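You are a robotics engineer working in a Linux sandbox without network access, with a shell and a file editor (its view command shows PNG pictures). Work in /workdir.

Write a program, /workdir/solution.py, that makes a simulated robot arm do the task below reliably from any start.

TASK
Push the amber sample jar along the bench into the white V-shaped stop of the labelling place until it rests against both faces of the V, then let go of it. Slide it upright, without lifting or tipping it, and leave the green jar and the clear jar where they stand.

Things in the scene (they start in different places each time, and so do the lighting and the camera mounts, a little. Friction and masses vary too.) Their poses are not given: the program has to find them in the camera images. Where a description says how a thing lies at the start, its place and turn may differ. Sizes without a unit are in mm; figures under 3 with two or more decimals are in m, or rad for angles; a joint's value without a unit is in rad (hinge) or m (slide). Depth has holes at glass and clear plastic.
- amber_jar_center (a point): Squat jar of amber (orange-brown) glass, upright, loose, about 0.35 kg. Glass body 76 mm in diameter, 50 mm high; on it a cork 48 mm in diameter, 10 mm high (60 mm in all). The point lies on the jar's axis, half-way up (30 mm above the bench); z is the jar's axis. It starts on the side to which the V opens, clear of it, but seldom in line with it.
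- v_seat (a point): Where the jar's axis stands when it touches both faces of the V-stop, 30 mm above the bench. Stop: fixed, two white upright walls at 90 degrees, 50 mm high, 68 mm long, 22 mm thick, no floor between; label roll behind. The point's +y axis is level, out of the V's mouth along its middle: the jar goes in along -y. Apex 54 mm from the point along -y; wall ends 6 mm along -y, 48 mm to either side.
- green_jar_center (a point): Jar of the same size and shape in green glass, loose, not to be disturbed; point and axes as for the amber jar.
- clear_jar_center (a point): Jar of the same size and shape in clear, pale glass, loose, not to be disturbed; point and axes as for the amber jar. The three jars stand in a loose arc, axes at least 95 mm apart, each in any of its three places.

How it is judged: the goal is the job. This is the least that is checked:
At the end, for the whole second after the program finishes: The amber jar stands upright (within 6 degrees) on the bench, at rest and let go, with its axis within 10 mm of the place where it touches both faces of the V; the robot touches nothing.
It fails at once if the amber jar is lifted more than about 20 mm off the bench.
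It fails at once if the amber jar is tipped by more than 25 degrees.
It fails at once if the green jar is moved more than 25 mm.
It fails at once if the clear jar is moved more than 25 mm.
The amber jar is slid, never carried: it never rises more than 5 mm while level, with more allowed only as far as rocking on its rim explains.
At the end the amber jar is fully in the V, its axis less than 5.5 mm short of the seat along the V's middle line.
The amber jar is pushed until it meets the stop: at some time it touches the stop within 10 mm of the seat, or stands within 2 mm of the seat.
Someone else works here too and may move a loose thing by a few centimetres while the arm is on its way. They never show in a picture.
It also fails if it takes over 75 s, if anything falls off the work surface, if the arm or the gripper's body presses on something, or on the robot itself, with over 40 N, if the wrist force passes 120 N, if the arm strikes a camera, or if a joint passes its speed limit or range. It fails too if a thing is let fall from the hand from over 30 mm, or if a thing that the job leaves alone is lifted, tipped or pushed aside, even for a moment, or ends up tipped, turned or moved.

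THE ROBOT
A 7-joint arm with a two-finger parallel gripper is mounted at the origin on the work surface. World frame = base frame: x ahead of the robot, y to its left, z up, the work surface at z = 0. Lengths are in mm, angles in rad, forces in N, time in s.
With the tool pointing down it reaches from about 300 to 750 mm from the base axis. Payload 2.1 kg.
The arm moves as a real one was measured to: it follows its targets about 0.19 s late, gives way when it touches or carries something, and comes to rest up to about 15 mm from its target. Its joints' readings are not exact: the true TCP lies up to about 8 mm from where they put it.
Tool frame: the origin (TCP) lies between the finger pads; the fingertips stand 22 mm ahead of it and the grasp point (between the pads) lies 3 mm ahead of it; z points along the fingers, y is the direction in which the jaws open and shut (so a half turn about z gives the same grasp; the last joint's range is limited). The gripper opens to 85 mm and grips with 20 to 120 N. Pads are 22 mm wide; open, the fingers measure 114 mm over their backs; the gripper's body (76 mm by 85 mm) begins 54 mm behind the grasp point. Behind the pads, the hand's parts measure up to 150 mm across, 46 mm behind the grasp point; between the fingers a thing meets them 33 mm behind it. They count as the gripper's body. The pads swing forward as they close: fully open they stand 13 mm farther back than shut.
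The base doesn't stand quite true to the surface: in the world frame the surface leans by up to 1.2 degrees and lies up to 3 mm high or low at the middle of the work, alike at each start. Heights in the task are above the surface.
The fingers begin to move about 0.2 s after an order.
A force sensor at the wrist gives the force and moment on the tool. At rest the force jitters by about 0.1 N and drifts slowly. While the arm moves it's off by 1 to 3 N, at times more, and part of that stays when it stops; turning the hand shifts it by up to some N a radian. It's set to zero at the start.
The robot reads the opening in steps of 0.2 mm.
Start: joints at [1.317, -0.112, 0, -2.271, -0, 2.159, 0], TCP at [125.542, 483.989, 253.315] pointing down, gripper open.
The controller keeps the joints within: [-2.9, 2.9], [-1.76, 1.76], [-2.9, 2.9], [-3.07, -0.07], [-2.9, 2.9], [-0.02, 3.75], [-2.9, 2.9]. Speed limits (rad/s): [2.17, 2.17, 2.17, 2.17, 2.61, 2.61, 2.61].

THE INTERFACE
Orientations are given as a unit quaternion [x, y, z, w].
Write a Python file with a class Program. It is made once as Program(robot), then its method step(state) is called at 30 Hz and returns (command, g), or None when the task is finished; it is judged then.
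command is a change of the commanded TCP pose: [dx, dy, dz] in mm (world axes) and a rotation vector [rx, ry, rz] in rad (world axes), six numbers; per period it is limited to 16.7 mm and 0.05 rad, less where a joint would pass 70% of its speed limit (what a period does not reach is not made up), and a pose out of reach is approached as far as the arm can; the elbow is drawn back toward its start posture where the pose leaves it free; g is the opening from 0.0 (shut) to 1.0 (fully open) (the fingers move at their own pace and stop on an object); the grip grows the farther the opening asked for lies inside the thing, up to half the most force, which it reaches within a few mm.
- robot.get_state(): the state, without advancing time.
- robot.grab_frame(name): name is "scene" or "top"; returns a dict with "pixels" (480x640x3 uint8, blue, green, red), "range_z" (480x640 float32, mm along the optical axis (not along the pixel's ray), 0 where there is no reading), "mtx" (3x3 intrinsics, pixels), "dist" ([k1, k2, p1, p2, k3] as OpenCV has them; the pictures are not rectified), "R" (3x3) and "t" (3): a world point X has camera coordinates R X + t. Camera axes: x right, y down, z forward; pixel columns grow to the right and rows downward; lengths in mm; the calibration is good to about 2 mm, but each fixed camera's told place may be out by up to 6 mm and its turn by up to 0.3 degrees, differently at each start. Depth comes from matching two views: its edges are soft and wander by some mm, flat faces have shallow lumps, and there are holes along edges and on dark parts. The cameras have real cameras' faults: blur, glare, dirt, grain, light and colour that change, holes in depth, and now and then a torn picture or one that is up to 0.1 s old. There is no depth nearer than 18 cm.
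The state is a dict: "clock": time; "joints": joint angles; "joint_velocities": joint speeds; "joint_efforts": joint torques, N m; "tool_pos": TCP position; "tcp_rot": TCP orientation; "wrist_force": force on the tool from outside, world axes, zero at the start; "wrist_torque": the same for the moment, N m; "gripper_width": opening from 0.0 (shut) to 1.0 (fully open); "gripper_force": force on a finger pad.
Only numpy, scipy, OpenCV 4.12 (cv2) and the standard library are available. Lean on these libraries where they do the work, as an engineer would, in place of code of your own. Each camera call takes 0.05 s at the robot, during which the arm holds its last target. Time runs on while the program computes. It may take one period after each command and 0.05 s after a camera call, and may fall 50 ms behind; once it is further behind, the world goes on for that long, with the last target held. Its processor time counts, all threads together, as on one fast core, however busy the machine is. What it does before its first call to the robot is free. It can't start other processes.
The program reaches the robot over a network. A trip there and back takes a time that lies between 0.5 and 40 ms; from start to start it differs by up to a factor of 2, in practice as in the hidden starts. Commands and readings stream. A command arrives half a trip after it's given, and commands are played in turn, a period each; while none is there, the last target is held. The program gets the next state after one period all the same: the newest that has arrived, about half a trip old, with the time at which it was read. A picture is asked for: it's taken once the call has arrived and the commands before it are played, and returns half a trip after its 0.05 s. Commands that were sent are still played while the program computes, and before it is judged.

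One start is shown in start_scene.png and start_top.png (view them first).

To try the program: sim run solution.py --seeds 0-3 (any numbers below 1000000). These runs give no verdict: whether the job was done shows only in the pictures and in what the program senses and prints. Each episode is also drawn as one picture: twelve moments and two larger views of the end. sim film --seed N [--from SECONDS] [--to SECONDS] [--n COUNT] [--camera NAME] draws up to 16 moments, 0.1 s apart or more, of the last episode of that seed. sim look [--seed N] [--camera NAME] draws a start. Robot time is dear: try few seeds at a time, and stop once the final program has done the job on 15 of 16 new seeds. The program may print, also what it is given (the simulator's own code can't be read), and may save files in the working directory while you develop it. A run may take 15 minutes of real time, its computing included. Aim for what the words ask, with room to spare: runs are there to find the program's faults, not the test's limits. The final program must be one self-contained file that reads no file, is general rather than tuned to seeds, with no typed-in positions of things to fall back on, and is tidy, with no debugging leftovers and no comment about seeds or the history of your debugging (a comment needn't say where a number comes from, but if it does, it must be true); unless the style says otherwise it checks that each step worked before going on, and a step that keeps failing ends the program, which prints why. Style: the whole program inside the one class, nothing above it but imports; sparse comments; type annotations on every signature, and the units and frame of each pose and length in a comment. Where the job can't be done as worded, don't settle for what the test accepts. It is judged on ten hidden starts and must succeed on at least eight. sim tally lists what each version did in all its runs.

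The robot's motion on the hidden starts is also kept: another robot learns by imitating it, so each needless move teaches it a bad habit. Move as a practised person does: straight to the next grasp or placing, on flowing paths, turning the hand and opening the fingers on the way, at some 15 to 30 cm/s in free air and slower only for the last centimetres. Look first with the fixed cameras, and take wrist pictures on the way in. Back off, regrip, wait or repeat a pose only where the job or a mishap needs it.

View /workdir/start_scene.png

View /workdir/start_top.png

```bash
cd /workdir; ls -la; sim --help; sim run --help; sim look --help; sim film --help; nproc; python3 -c "import cv2,scipy,sys;print(cv2.__version__,scipy.__version__,sys.version)"
```

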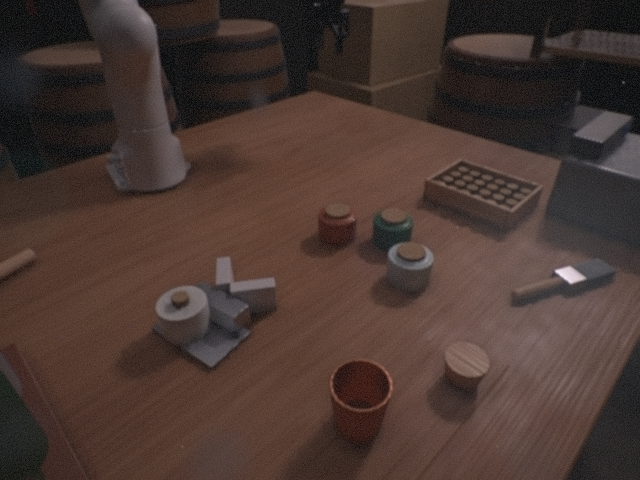

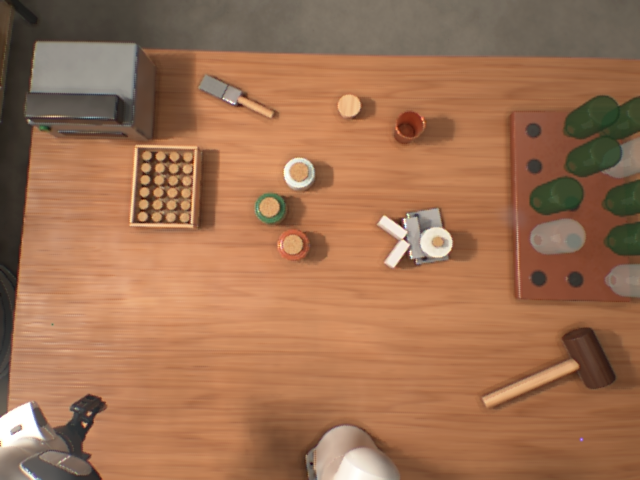

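```text
total 800
drwxr-xr-x  3 agent agent   4096 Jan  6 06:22 .
drwxr-xr-x 23 root  root    4096 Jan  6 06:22 ..
drwxr-xr-x  2 agent agent   4096 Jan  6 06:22 pics
-rw-r--r--  1 agent agent 490980 Jan  1  1970 start_scene.png
-rw-r--r--  1 agent agent 313640 Jan  1  1970 start_top.png
usage: sim [-h] {run,look,film,tally} ...

positional arguments:
  {run,look,film,tally}

options:
  -h, --help            show this help message and exit
usage: sim run [-h] [--seeds SEEDS] [--film] program

positional arguments:
  program

options:
  -h, --help     show this help message and exit
  --seeds SEEDS
  --film
usage: sim look [-h] [--seed SEED] [--camera CAMERA]

options:
  -h, --help       show this help message and exit
  --seed SEED
  --camera CAMERA
usage: sim film [-h] [--seed SEED] [--from START] [--to STOP] [--n N]
                [--camera CAMERA]

options:
  -h, --help       show this help message and exit
  --seed SEED
  --from START
  --to STOP
  --n N
  --camera CAMERA
4
4.12.0 1.16.1 3.13.15 (main, Aug  5 2026, 12:25:43) [GCC 15.3.0]
```

```bash
cd /workdir; mkdir -p data; ls pics; cat > cap.py <<'E'
import numpy as np, pickle, time, os
class Program:
    def __init__(self, robot):
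        self.r=robot
    def step(self, s):
        fr={n:[self.r.grab_frame(n) for _ in range(2)] for n in ("top","scene")}
        k=len(os.listdir('/workdir/data'))
        pickle.dump((s,fr),open(f'/workdir/data/f{time.time():.3f}.pkl','wb'))
        print(s); print(fr['top'][0]['t'])
        return None
E
sim run cap.py --seeds 0-7; ls data pics; sim tally
```

```text
seed 0: ran (1.52 s)
  peaks (forces smoothed over 0.04 s; joint_speed as a share of its limit): {'wrist_N': 0.04, 'joint_speed': 0.0}
  printed:
    {'clock': 0.0, 'joints': array([ 1.31698666e+00, -1.12090060e-01,  1.17535559e-05, -2.27276112e+00,
           -1.09502186e-07,  2.15930354e+00,  1.17825897e-05]), 'joint_velocities': array([-0.00335612, -0.00166721, -0.00282366, -0.00046413,  0.00130714,
            0.00464052,  0.00058438]), 'joint_efforts': array([ 3.68652727e-01, -2.59786404e+01,  2.93263045e-01,  2.26880745e+01,
            5.83483126e-01,  2.51276199e+00, -5.65204484e-04]), 'tool_pos': array([125.36079935, 483.28754305, 252.68060885]), 'tcp_rot': array([ 7.90914927e-01,  6.11925739e-01, -5.40362091e-04,  4.18973477e-04]), 'wrist_force': array([0., 0., 0.]), 'wrist_torque': array([-0.00270518, -0.00174981, -0.00406902]), 'gripper_force': 0.0, 'gripper_width': 1.0006557377049181}
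    [  45.6894518   557.46733678 1125.75287155]
seed 1: ran (1.52 s)
  peaks (forces smoothed over 0.04 s; joint_speed as a share of its limit): {'wrist_N': 0.04, 'joint_speed': 0.0}
  printed:
    {'clock': 0.0, 'joints': array([ 1.31699412e+00, -1.12083228e-01,  1.35789099e-06, -2.27276854e+00,
            1.99624214e-06,  2.15932325e+00, -2.95135194e-06]), 'joint_velocities': array([-0.00289228, -0.00048921,  0.00322808,  0.00227994,  0.0017053 ,
            0.0022328 ,  0.00149313]), 'joint_efforts': array([ 3.69352201e-01, -2.59734357e+01,  2.95765157e-01,  2.26942702e+01,
            5.88119450e-01,  2.51476098e+00, -6.46696865e-04]), 'tool_pos': array([125.36215065, 483.28879805, 252.67556755]), 'tcp_rot': array([ 7.90911658e-01,  6.11929967e-01, -5.39095807e-04,  4.16144287e-04]), 'wrist_force': array([0., 0., 0.]), 'wrist_torque': array([ 0.00401535, -0.00918692,  0.00271805]), 'gripper_force': 0.0, 'gripper_width': 1.0006557377049181}
    [  67.63842813  552.33865045 1143.82657794]
seed 2: ran (1.52 s)
  peaks (forces smoothed over 0.04 s; joint_speed as a share of its limit): {'wrist_N': 0.04, 'joint_speed': 0.0}
  printed:
    {'clock': 0.0, 'joints': array([ 1.31700415e+00, -1.12082973e-01,  6.15218645e-06, -2.27276181e+00,
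           -6.11384271e-06,  2.15932923e+00,  2.01648393e-06]), 'joint_velocities': array([ 0.00179318,  0.00077637,  0.00170423, -0.00277661,  0.00131373,
            0.00061431,  0.00051262]), 'joint_efforts': array([ 3.68558831e-01, -2.59782131e+01,  2.87986248e-01,  2.26880177e+01,
            5.84909022e-01,  2.51311523e+00, -6.19496404e-03]), 'tool_pos': array([125.35740891, 483.29440774, 252.6790083 ]), 'tcp_rot': array([ 7.90907275e-01,  6.11935639e-01, -5.31941221e-04,  4.15218748e-04]), 'wrist_force': array([0., 0., 0.]), 'wrist_torque': array([ 0.00101125,  0.00527576, -0.00287338]), 'gripper_force': 0.0, 'gripper_width': 1.0006557377049181}
    [  34.09795825  561.17761777 1151.48217397]
seed 3: ran (1.52 s)
  peaks (forces smoothed over 0.04 s; joint_speed as a share of its limit): {'wrist_N': 0.04, 'joint_speed': 0.0}
  printed:
    {'clock': 0.0, 'joints': array([ 1.31699692e+00, -1.12084314e-01, -1.29311052e-06, -2.27276266e+00,
            1.20289209e-05,  2.15931933e+00,  4.36703256e-06]), 'joint_velocities': array([ 1.37450798e-04,  1.40239999e-03, -8.22652854e-04, -2.03807122e-03,
           -2.23028961e-04, -2.10491277e-03,  9.89725334e-05]), 'joint_efforts': array([ 3.73843009e-01, -2.59759905e+01,  2.90703590e-01,  2.26832645e+01,
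            5.84773708e-01,  2.51613619e+00,  4.39556628e-04]), 'tool_pos': array([125.3607955 , 483.29064124, 252.67842608]), 'tcp_rot': array([ 7.90915552e-01,  6.11924936e-01, -5.40536418e-04,  4.11801624e-04]), 'wrist_force': array([0., 0., 0.]), 'wrist_torque': array([-0.00267239, -0.0037151 , -0.00568103]), 'gripper_force': 0.0, 'gripper_width': 1.0006557377049181}
    [  55.48160735  539.61350717 1165.46519336]
seed 4: ran (1.52 s)
  peaks (forces smoothed over 0.04 s; joint_speed as a share of its limit): {'wrist_N': 0.04, 'joint_speed': 0.0}
  printed:
    {'clock': 0.0, 'joints': array([ 1.31699587e+00, -1.12082914e-01,  4.04722310e-06, -2.27275668e+00,
            3.55120303e-06,  2.15931882e+00, -1.18091907e-05]), 'joint_velocities': array([-1.10124958e-03, -1.76211292e-03, -1.65290872e-03,  2.83955054e-04,
            9.93522412e-04, -8.10309123e-04,  9.07482673e-05]), 'joint_efforts': array([ 3.70426646e-01, -2.59824253e+01,  2.88801606e-01,  2.26889722e+01,
            5.82406003e-01,  2.51996717e+00, -7.45581397e-03]), 'tool_pos': array([125.36069045, 483.29290859, 252.6803881 ]), 'tcp_rot': array([ 7.90907859e-01,  6.11934881e-01, -5.36590484e-04,  4.13576913e-04]), 'wrist_force': array([0., 0., 0.]), 'wrist_torque': array([ 0.01055205, -0.00757892,  0.01133169]), 'gripper_force': 0.0, 'gripper_width': 1.0006557377049181}
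    [  54.96368438  558.33901252 1144.97962403]
seed 5: ran (1.52 s)
  peaks (forces smoothed over 0.04 s; joint_speed as a share of its limit): {'wrist_N': 0.04, 'joint_speed': 0.0}
  printed:
    {'clock': 0.0, 'joints': array([ 1.31699748e+00, -1.12090819e-01,  2.10894756e-06, -2.27277403e+00,
            4.96726339e-06,  2.15930945e+00, -1.40669279e-05]), 'joint_velocities': array([-0.00173995, -0.00316527,  0.00076789, -0.00051358,  0.00117514,
           -0.00417551, -0.00174832]), 'joint_efforts': array([ 3.72597534e-01, -2.59836894e+01,  2.93571841e-01,  2.26808688e+01,
            5.81466794e-01,  2.51182264e+00,  1.55877512e-03]), 'tool_pos': array([125.35839336, 483.28442734, 252.67566249]), 'tcp_rot': array([ 7.90907501e-01,  6.11935334e-01, -5.44454969e-04,  4.18779203e-04]), 'wrist_force': array([0., 0., 0.]), 'wrist_torque': array([-0.00089177,  0.00238698,  0.00382636]), 'gripper_force': 0.0, 'gripper_width': 1.0006557377049181}
    [  53.39553344  546.05488103 1142.2035807 ]
seed 6: ran (1.52 s)
  peaks (forces smoothed over 0.04 s; joint_speed as a share of its limit): {'wrist_N': 0.04, 'joint_speed': 0.0}
  printed:
    {'clock': 0.0, 'joints': array([ 1.31698599e+00, -1.12092043e-01,  1.83970310e-06, -2.27276586e+00,
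           -8.59113205e-06,  2.15932795e+00, -1.16947324e-06]), 'joint_velocities': array([ 2.49668716e-05, -2.01042915e-03, -1.20890147e-03,  5.18578521e-04,
            4.22572369e-04, -1.00410321e-03,  3.91139617e-04]), 'joint_efforts': array([ 3.74840526e-01, -2.59737054e+01,  2.93485166e-01,  2.26890082e+01,
            5.79166947e-01,  2.51578311e+00, -4.28055153e-03]), 'tool_pos': array([125.3683056 , 483.2903037 , 252.68159293]), 'tcp_rot': array([ 7.90912747e-01,  6.11928569e-01, -5.29985717e-04,  4.14691963e-04]), 'wrist_force': array([0., 0., 0.]), 'wrist_torque': array([0.00464231, 0.00168939, 0.00215313]), 'gripper_force': 0.0, 'gripper_width': 1.0006557377049181}
    [  32.41110114  561.10413766 1146.71815398]
seed 7: ran (1.52 s)
  peaks (forces smoothed over 0.04 s; joint_speed as a share of its limit): {'wrist_N': 0.04, 'joint_speed': 0.0}
  printed:
    {'clock': 0.0, 'joints': array([ 1.31698872e+00, -1.12082660e-01,  2.51420626e-07, -2.27277689e+00,
            3.61129451e-06,  2.15931187e+00, -1.56129942e-06]), 'joint_velocities': array([-4.05527270e-05, -7.50961431e-05,  2.40636141e-03, -2.28201823e-03,
            9.45845824e-04,  1.06603490e-03, -1.09708500e-03]), 'joint_efforts': array([ 3.79332357e-01, -2.59818221e+01,  2.84828864e-01,  2.26938246e+01,
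            5.82023321e-01,  2.50716635e+00, -1.82666406e-04]), 'tool_pos': array([125.36342178, 483.28189717, 252.67050504]), 'tcp_rot': array([ 7.90914339e-01,  6.11926491e-01, -5.47576923e-04,  4.21776799e-04]), 'wrist_force': array([0., 0., 0.]), 'wrist_torque': array([-0.00566674,  0.00379493,  0.01028072]), 'gripper_force': 0.0, 'gripper_width': 1.0006557377049181}
    [  49.90997653  553.68931836 1125.63617584]
8 run
data:
f1799216602.479.pkl
f1799216602.941.pkl
f1799216603.147.pkl
f1799216604.154.pkl
f1799216626.867.pkl
f1799216626.869.pkl
f1799216628.405.pkl
f1799216632.558.pkl

pics:
version 1, cap.py: 8 runs, on seeds 0-7; peak wrist force 0 N, highest fall 0 mm, largest shift of a thing to be left alone 0 mm
The program as it stands hasn't run.
```

```bash
cd /workdir; cat > v.py <<'E'
import pickle,glob,cv2,numpy as np
np.set_printoptions(precision=3,suppress=True)
fs=sorted(glob.glob('data/f*.pkl'))
D=[pickle.load(open(f,'rb')) for f in fs]
for n in ('top','scene'):
    f=D[0][1][n][0]; print(n,f['mtx'],f['dist'],f['R'],-f['R'].T@f['t'])
    ims=[d[1][n][0]['pixels'] for d in D]
    if n=='top': ims=[cv2.resize(i[70:340,160:520],None,fx=4/3,fy=4/3) for i in ims]
    else: ims=[cv2.resize(i,(480,360)) for i in ims]
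    cv2.imwrite(f'{n}_all.png',np.vstack([np.hstack(ims[:4]),np.hstack(ims[4:8])]))
E
python3 v.py
```

View /workdir/top_all.png

View /workdir/scene_all.png

```text
top [[479.2   0.  321.4]
 [  0.  479.2 210.7]
 [  0.    0.    1. ]] [ 0.16 -0.22  0.    0.    0.  ] [[ 0.023 -1.     0.002]
 [-0.993 -0.023 -0.12 ]
 [ 0.12   0.001 -0.993]] [ 394.501   67.178 1221.649]
scene [[429.8   0.  320.5]
 [  0.  429.6 239.9]
 [  0.    0.    1. ]] [-0.028  0.018  0.     0.     0.   ] [[ 0.731  0.682 -0.002]
 [ 0.415 -0.447 -0.792]
 [-0.541  0.579 -0.61 ]] [ 965.328 -396.819  514.863]
```

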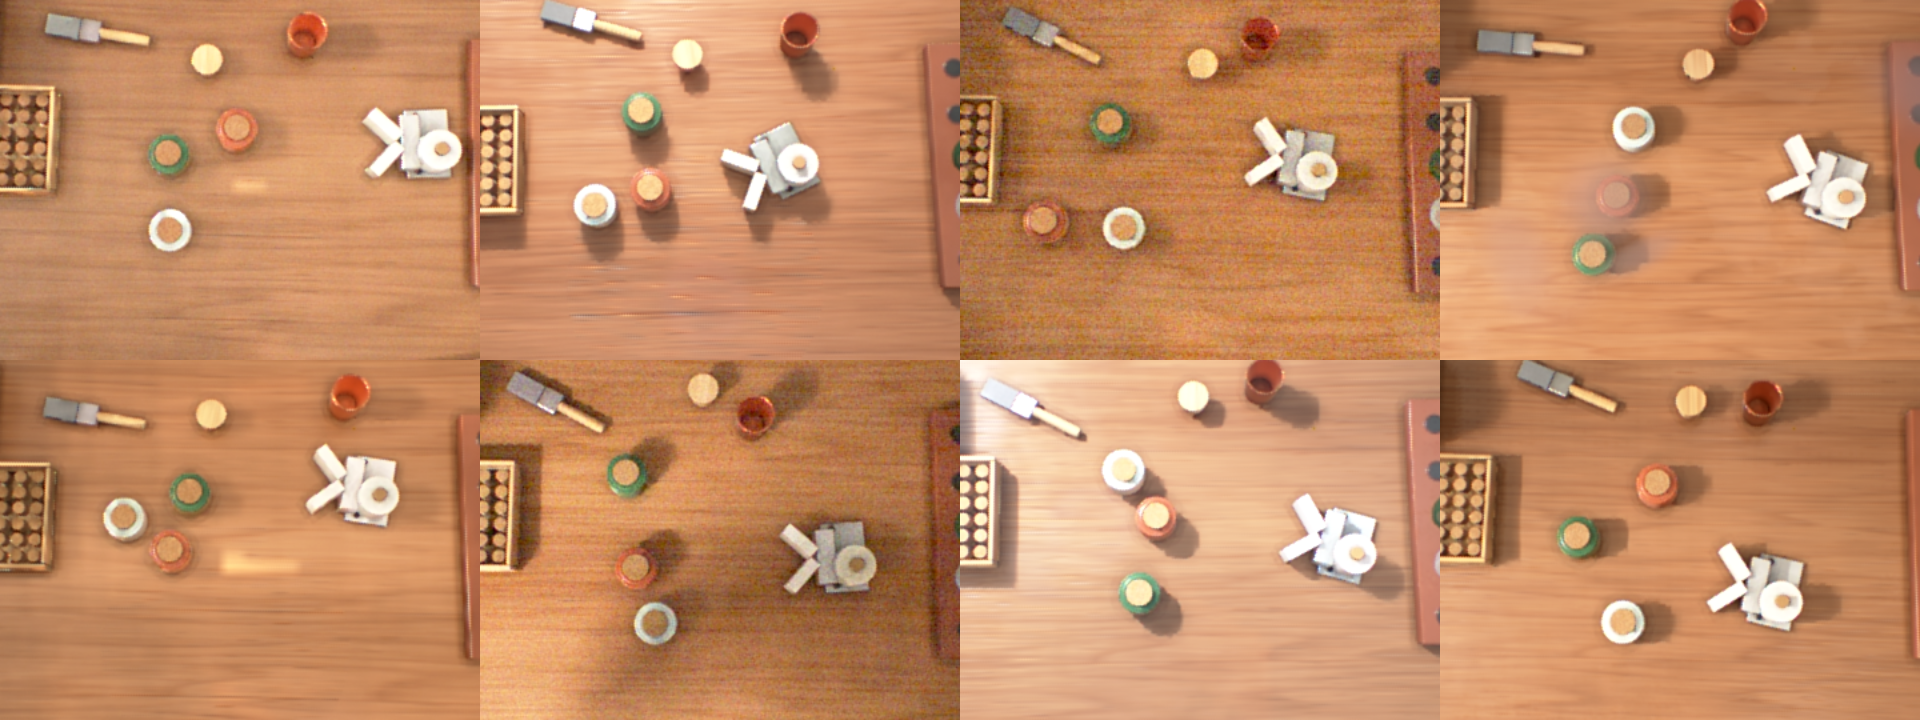

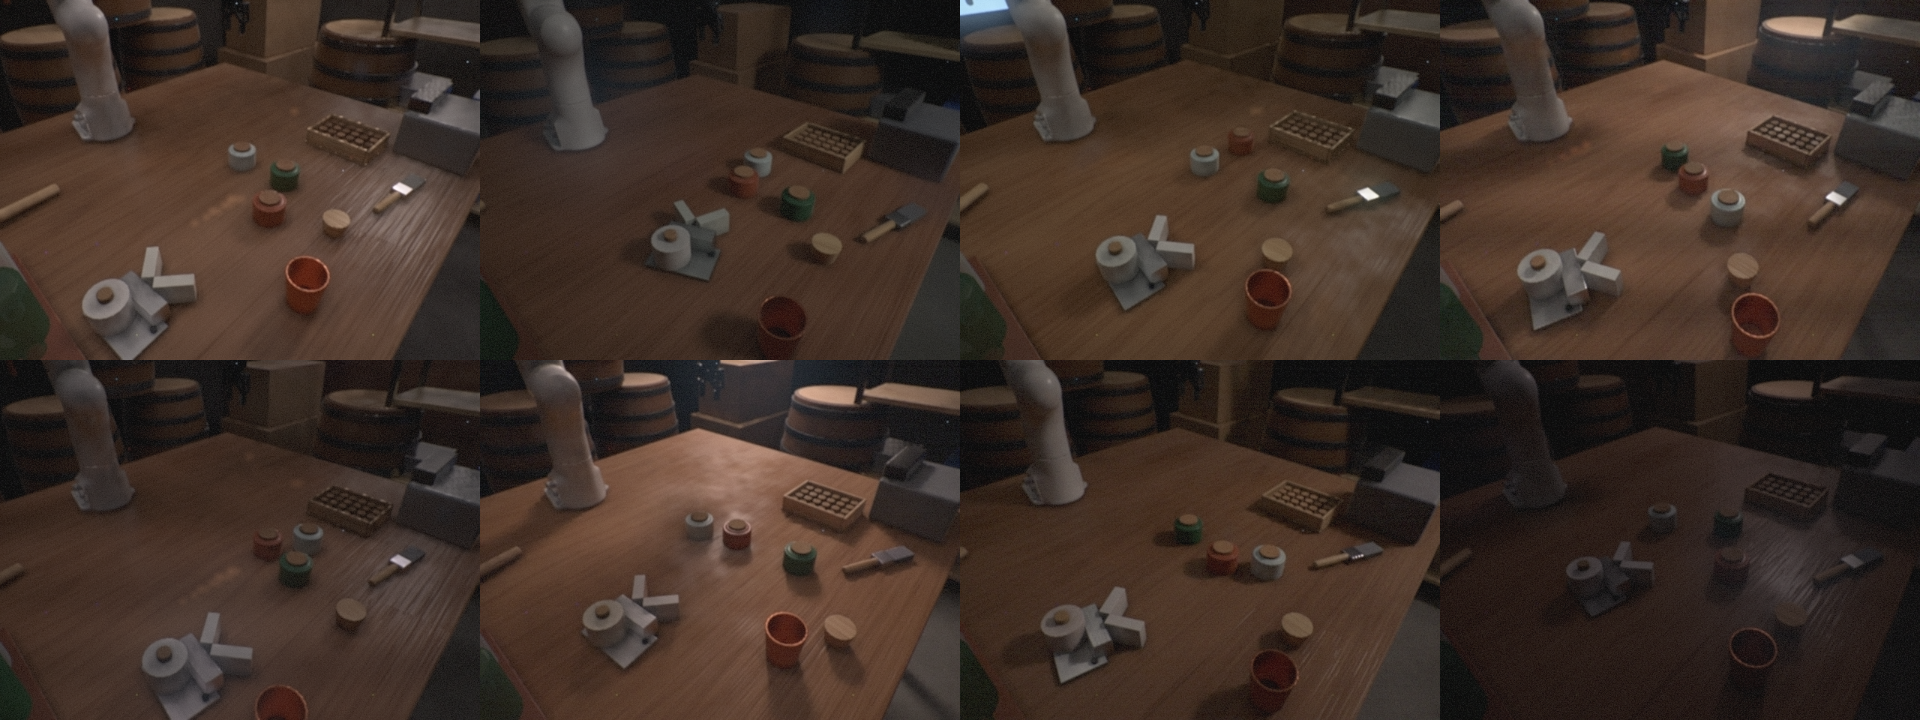

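```bash
cd /workdir; cat > v2.py <<'E'
import pickle,glob,cv2,numpy as np
np.set_printoptions(precision=3,suppress=True)
fs=sorted(glob.glob('data/f*.pkl'))
D=[pickle.load(open(f,'rb')) for f in fs]
def cloud(f):
    u,v=np.meshgrid(np.arange(640.),np.arange(480.))
    n=cv2.undistortPoints(np.stack([u,v],-1).reshape(-1,1,2),f['mtx'],f['dist']).reshape(480,640,2)
    z=f['range_z']; P=np.dstack([n*z[...,None],z]); return (P-f['t'])@f['R'], z>0
for n in ('top','scene'):
    ims=[]
    for d in D:
        X,ok=cloud(d[1][n][0])
        m=ok&(X[...,0]>250)&(X[...,0]<750)&(abs(X[...,1])<350)&(abs(X[...,2])<15)
        A=np.c_[X[m][:,:2],np.ones(m.sum())];c=np.linalg.lstsq(A,X[m][:,2],rcond=None)[0]
        print(n,c*[57.3,57.3,1],c@[500,0,1],np.std(A@c-X[m][:,2]))
        h=X[...,2]-X[...,:2]@c[:2]-c[2]
        i=cv2.applyColorMap(np.clip((h+10)*255/90,0,255).astype(np.uint8),cv2.COLORMAP_TURBO); i[~ok]=0
        ims.append(cv2.resize(i[70:340,160:520],None,fx=4/3,fy=4/3) if n=='top' else cv2.resize(i,(480,360)))
    cv2.imwrite(f'{n}_all.png',np.vstack([np.hstack(ims[:4]),np.hstack(ims[4:8])]))
E
python3 v2.py
```

View /workdir/top_all.png

View /workdir/scene_all.png

```text
top [ 0.71  -0.762 -6.367] -0.17608167250979712 3.084579519382398
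top [  0.71   -0.217 -10.694] -4.494652222158391 3.2936203987383594
top [ 0.936 -0.515 -5.79 ] 2.379307906554774 3.0355912115109858
top [ 0.728 -0.484 -7.077] -0.7216818667255973 3.0477864236101984
top [  0.721  -0.573 -11.656] -5.3656709647949405 3.2642354238413507
top [ 0.794 -0.843 -7.544] -0.6146577709170895 3.1081301197414706
top [ 0.723 -0.495 -8.507] -2.1967295289865145 3.1621158514617527
top [  0.943  -0.636 -10.095] -1.8631465525751878 3.1724334379259034
scene [  0.973  -0.715 -12.043] -3.548902468176328 2.442570832112157
scene [ 0.884 -0.314 -9.338] -1.6207146941057804 2.1203536060210344
scene [  0.858  -0.226 -10.06 ] -2.5727003637302044 2.350127067332879
scene [ 0.478 -0.325  4.153] 8.324152038469744 1.241257326877547
scene [ 0.66  -0.468 -2.551] 3.2109610933871253 1.6577987238367524
scene [ 0.878 -0.545 -6.267] 1.3981424593754364 2.0160548935176097
scene [ 0.657 -0.699 -6.387] -0.6502602034102924 2.2448494742871934
scene [ 0.531 -0.444 -3.231] 1.405709409734428 1.8727440019981862
```

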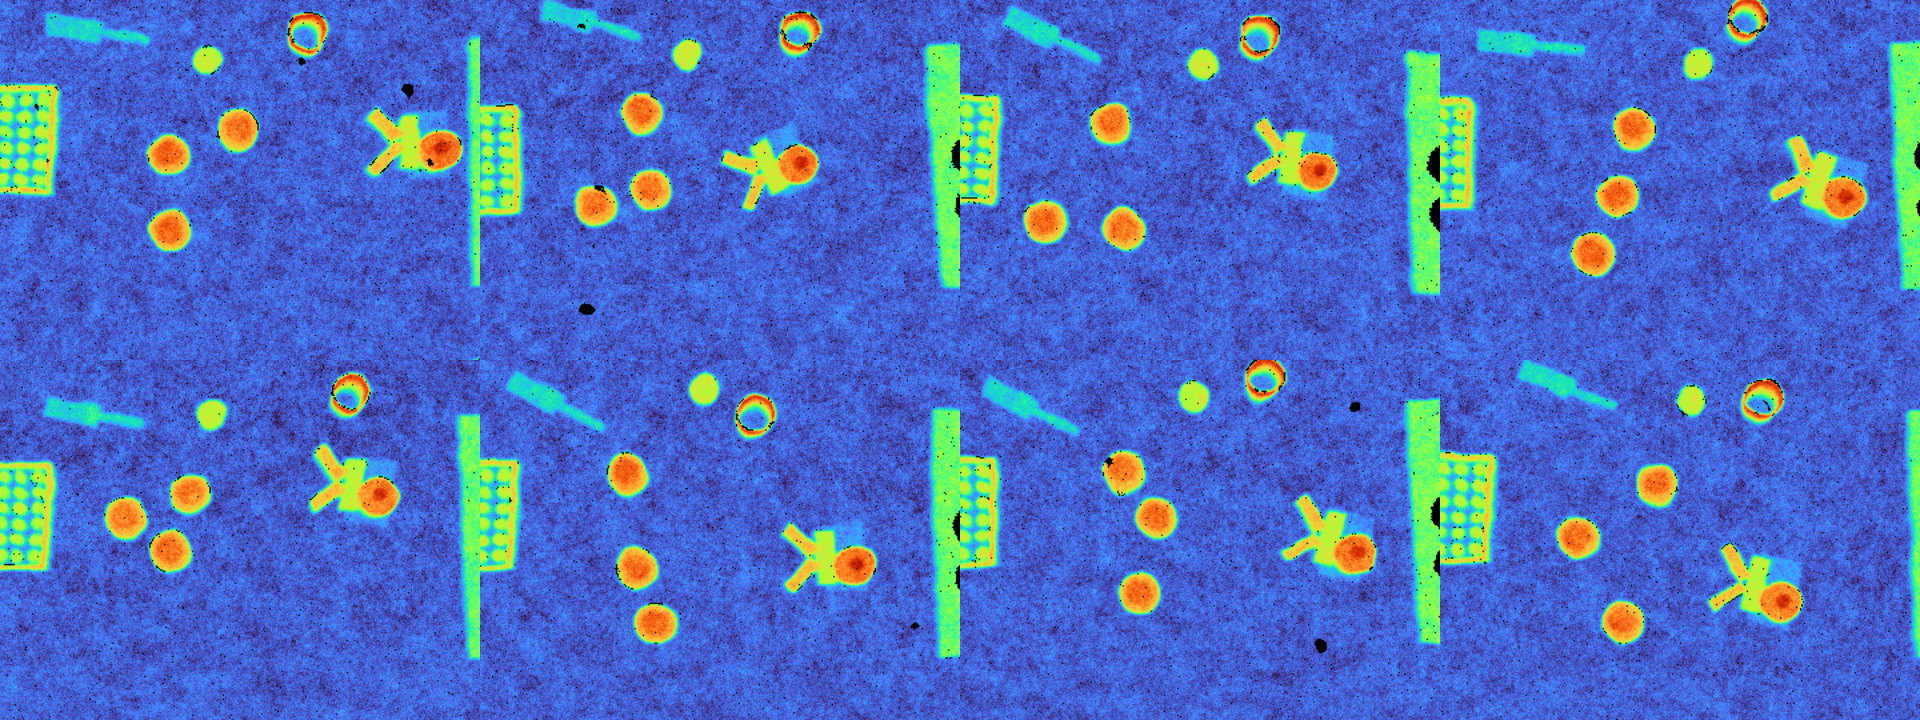

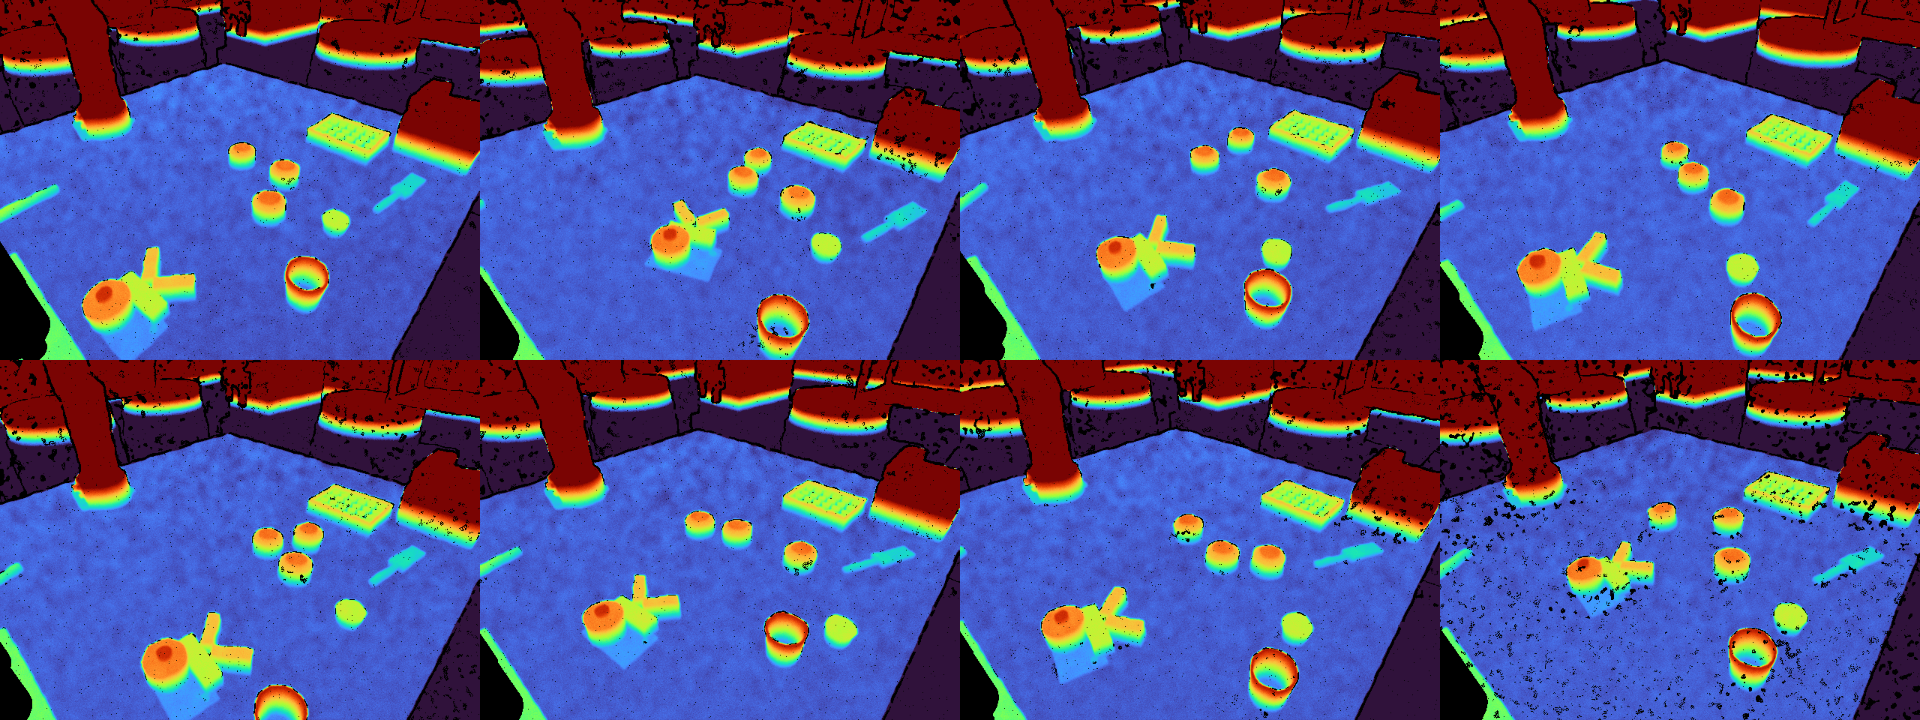

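```bash
cd /workdir; time sim look --seed 8 --camera top; ls pics; for s in $(seq 9 39); do sim look --seed $s --camera top >/dev/null; done; ls pics | head -50; sim tally
```

```text
picture: /workdir/pics/look_1.png
look_1.png
look_1.png
look_10.png
look_11.png
look_12.png
look_13.png
look_14.png
look_15.png
look_16.png
look_17.png
look_18.png
look_19.png
look_2.png
look_20.png
look_21.png
look_22.png
look_23.png
look_24.png
look_25.png
look_26.png
look_27.png
look_28.png
look_29.png
look_3.png
look_30.png
look_31.png
look_32.png
look_4.png
look_5.png
look_6.png
look_7.png
look_8.png
look_9.png
version 1, cap.py: 8 runs, on seeds 0-7; peak wrist force 0 N, highest fall 0 mm, largest shift of a thing to be left alone 0 mm
The program as it stands hasn't run.

real	0m6.622s
user	0m0.058s
sys	0m0.025s
```

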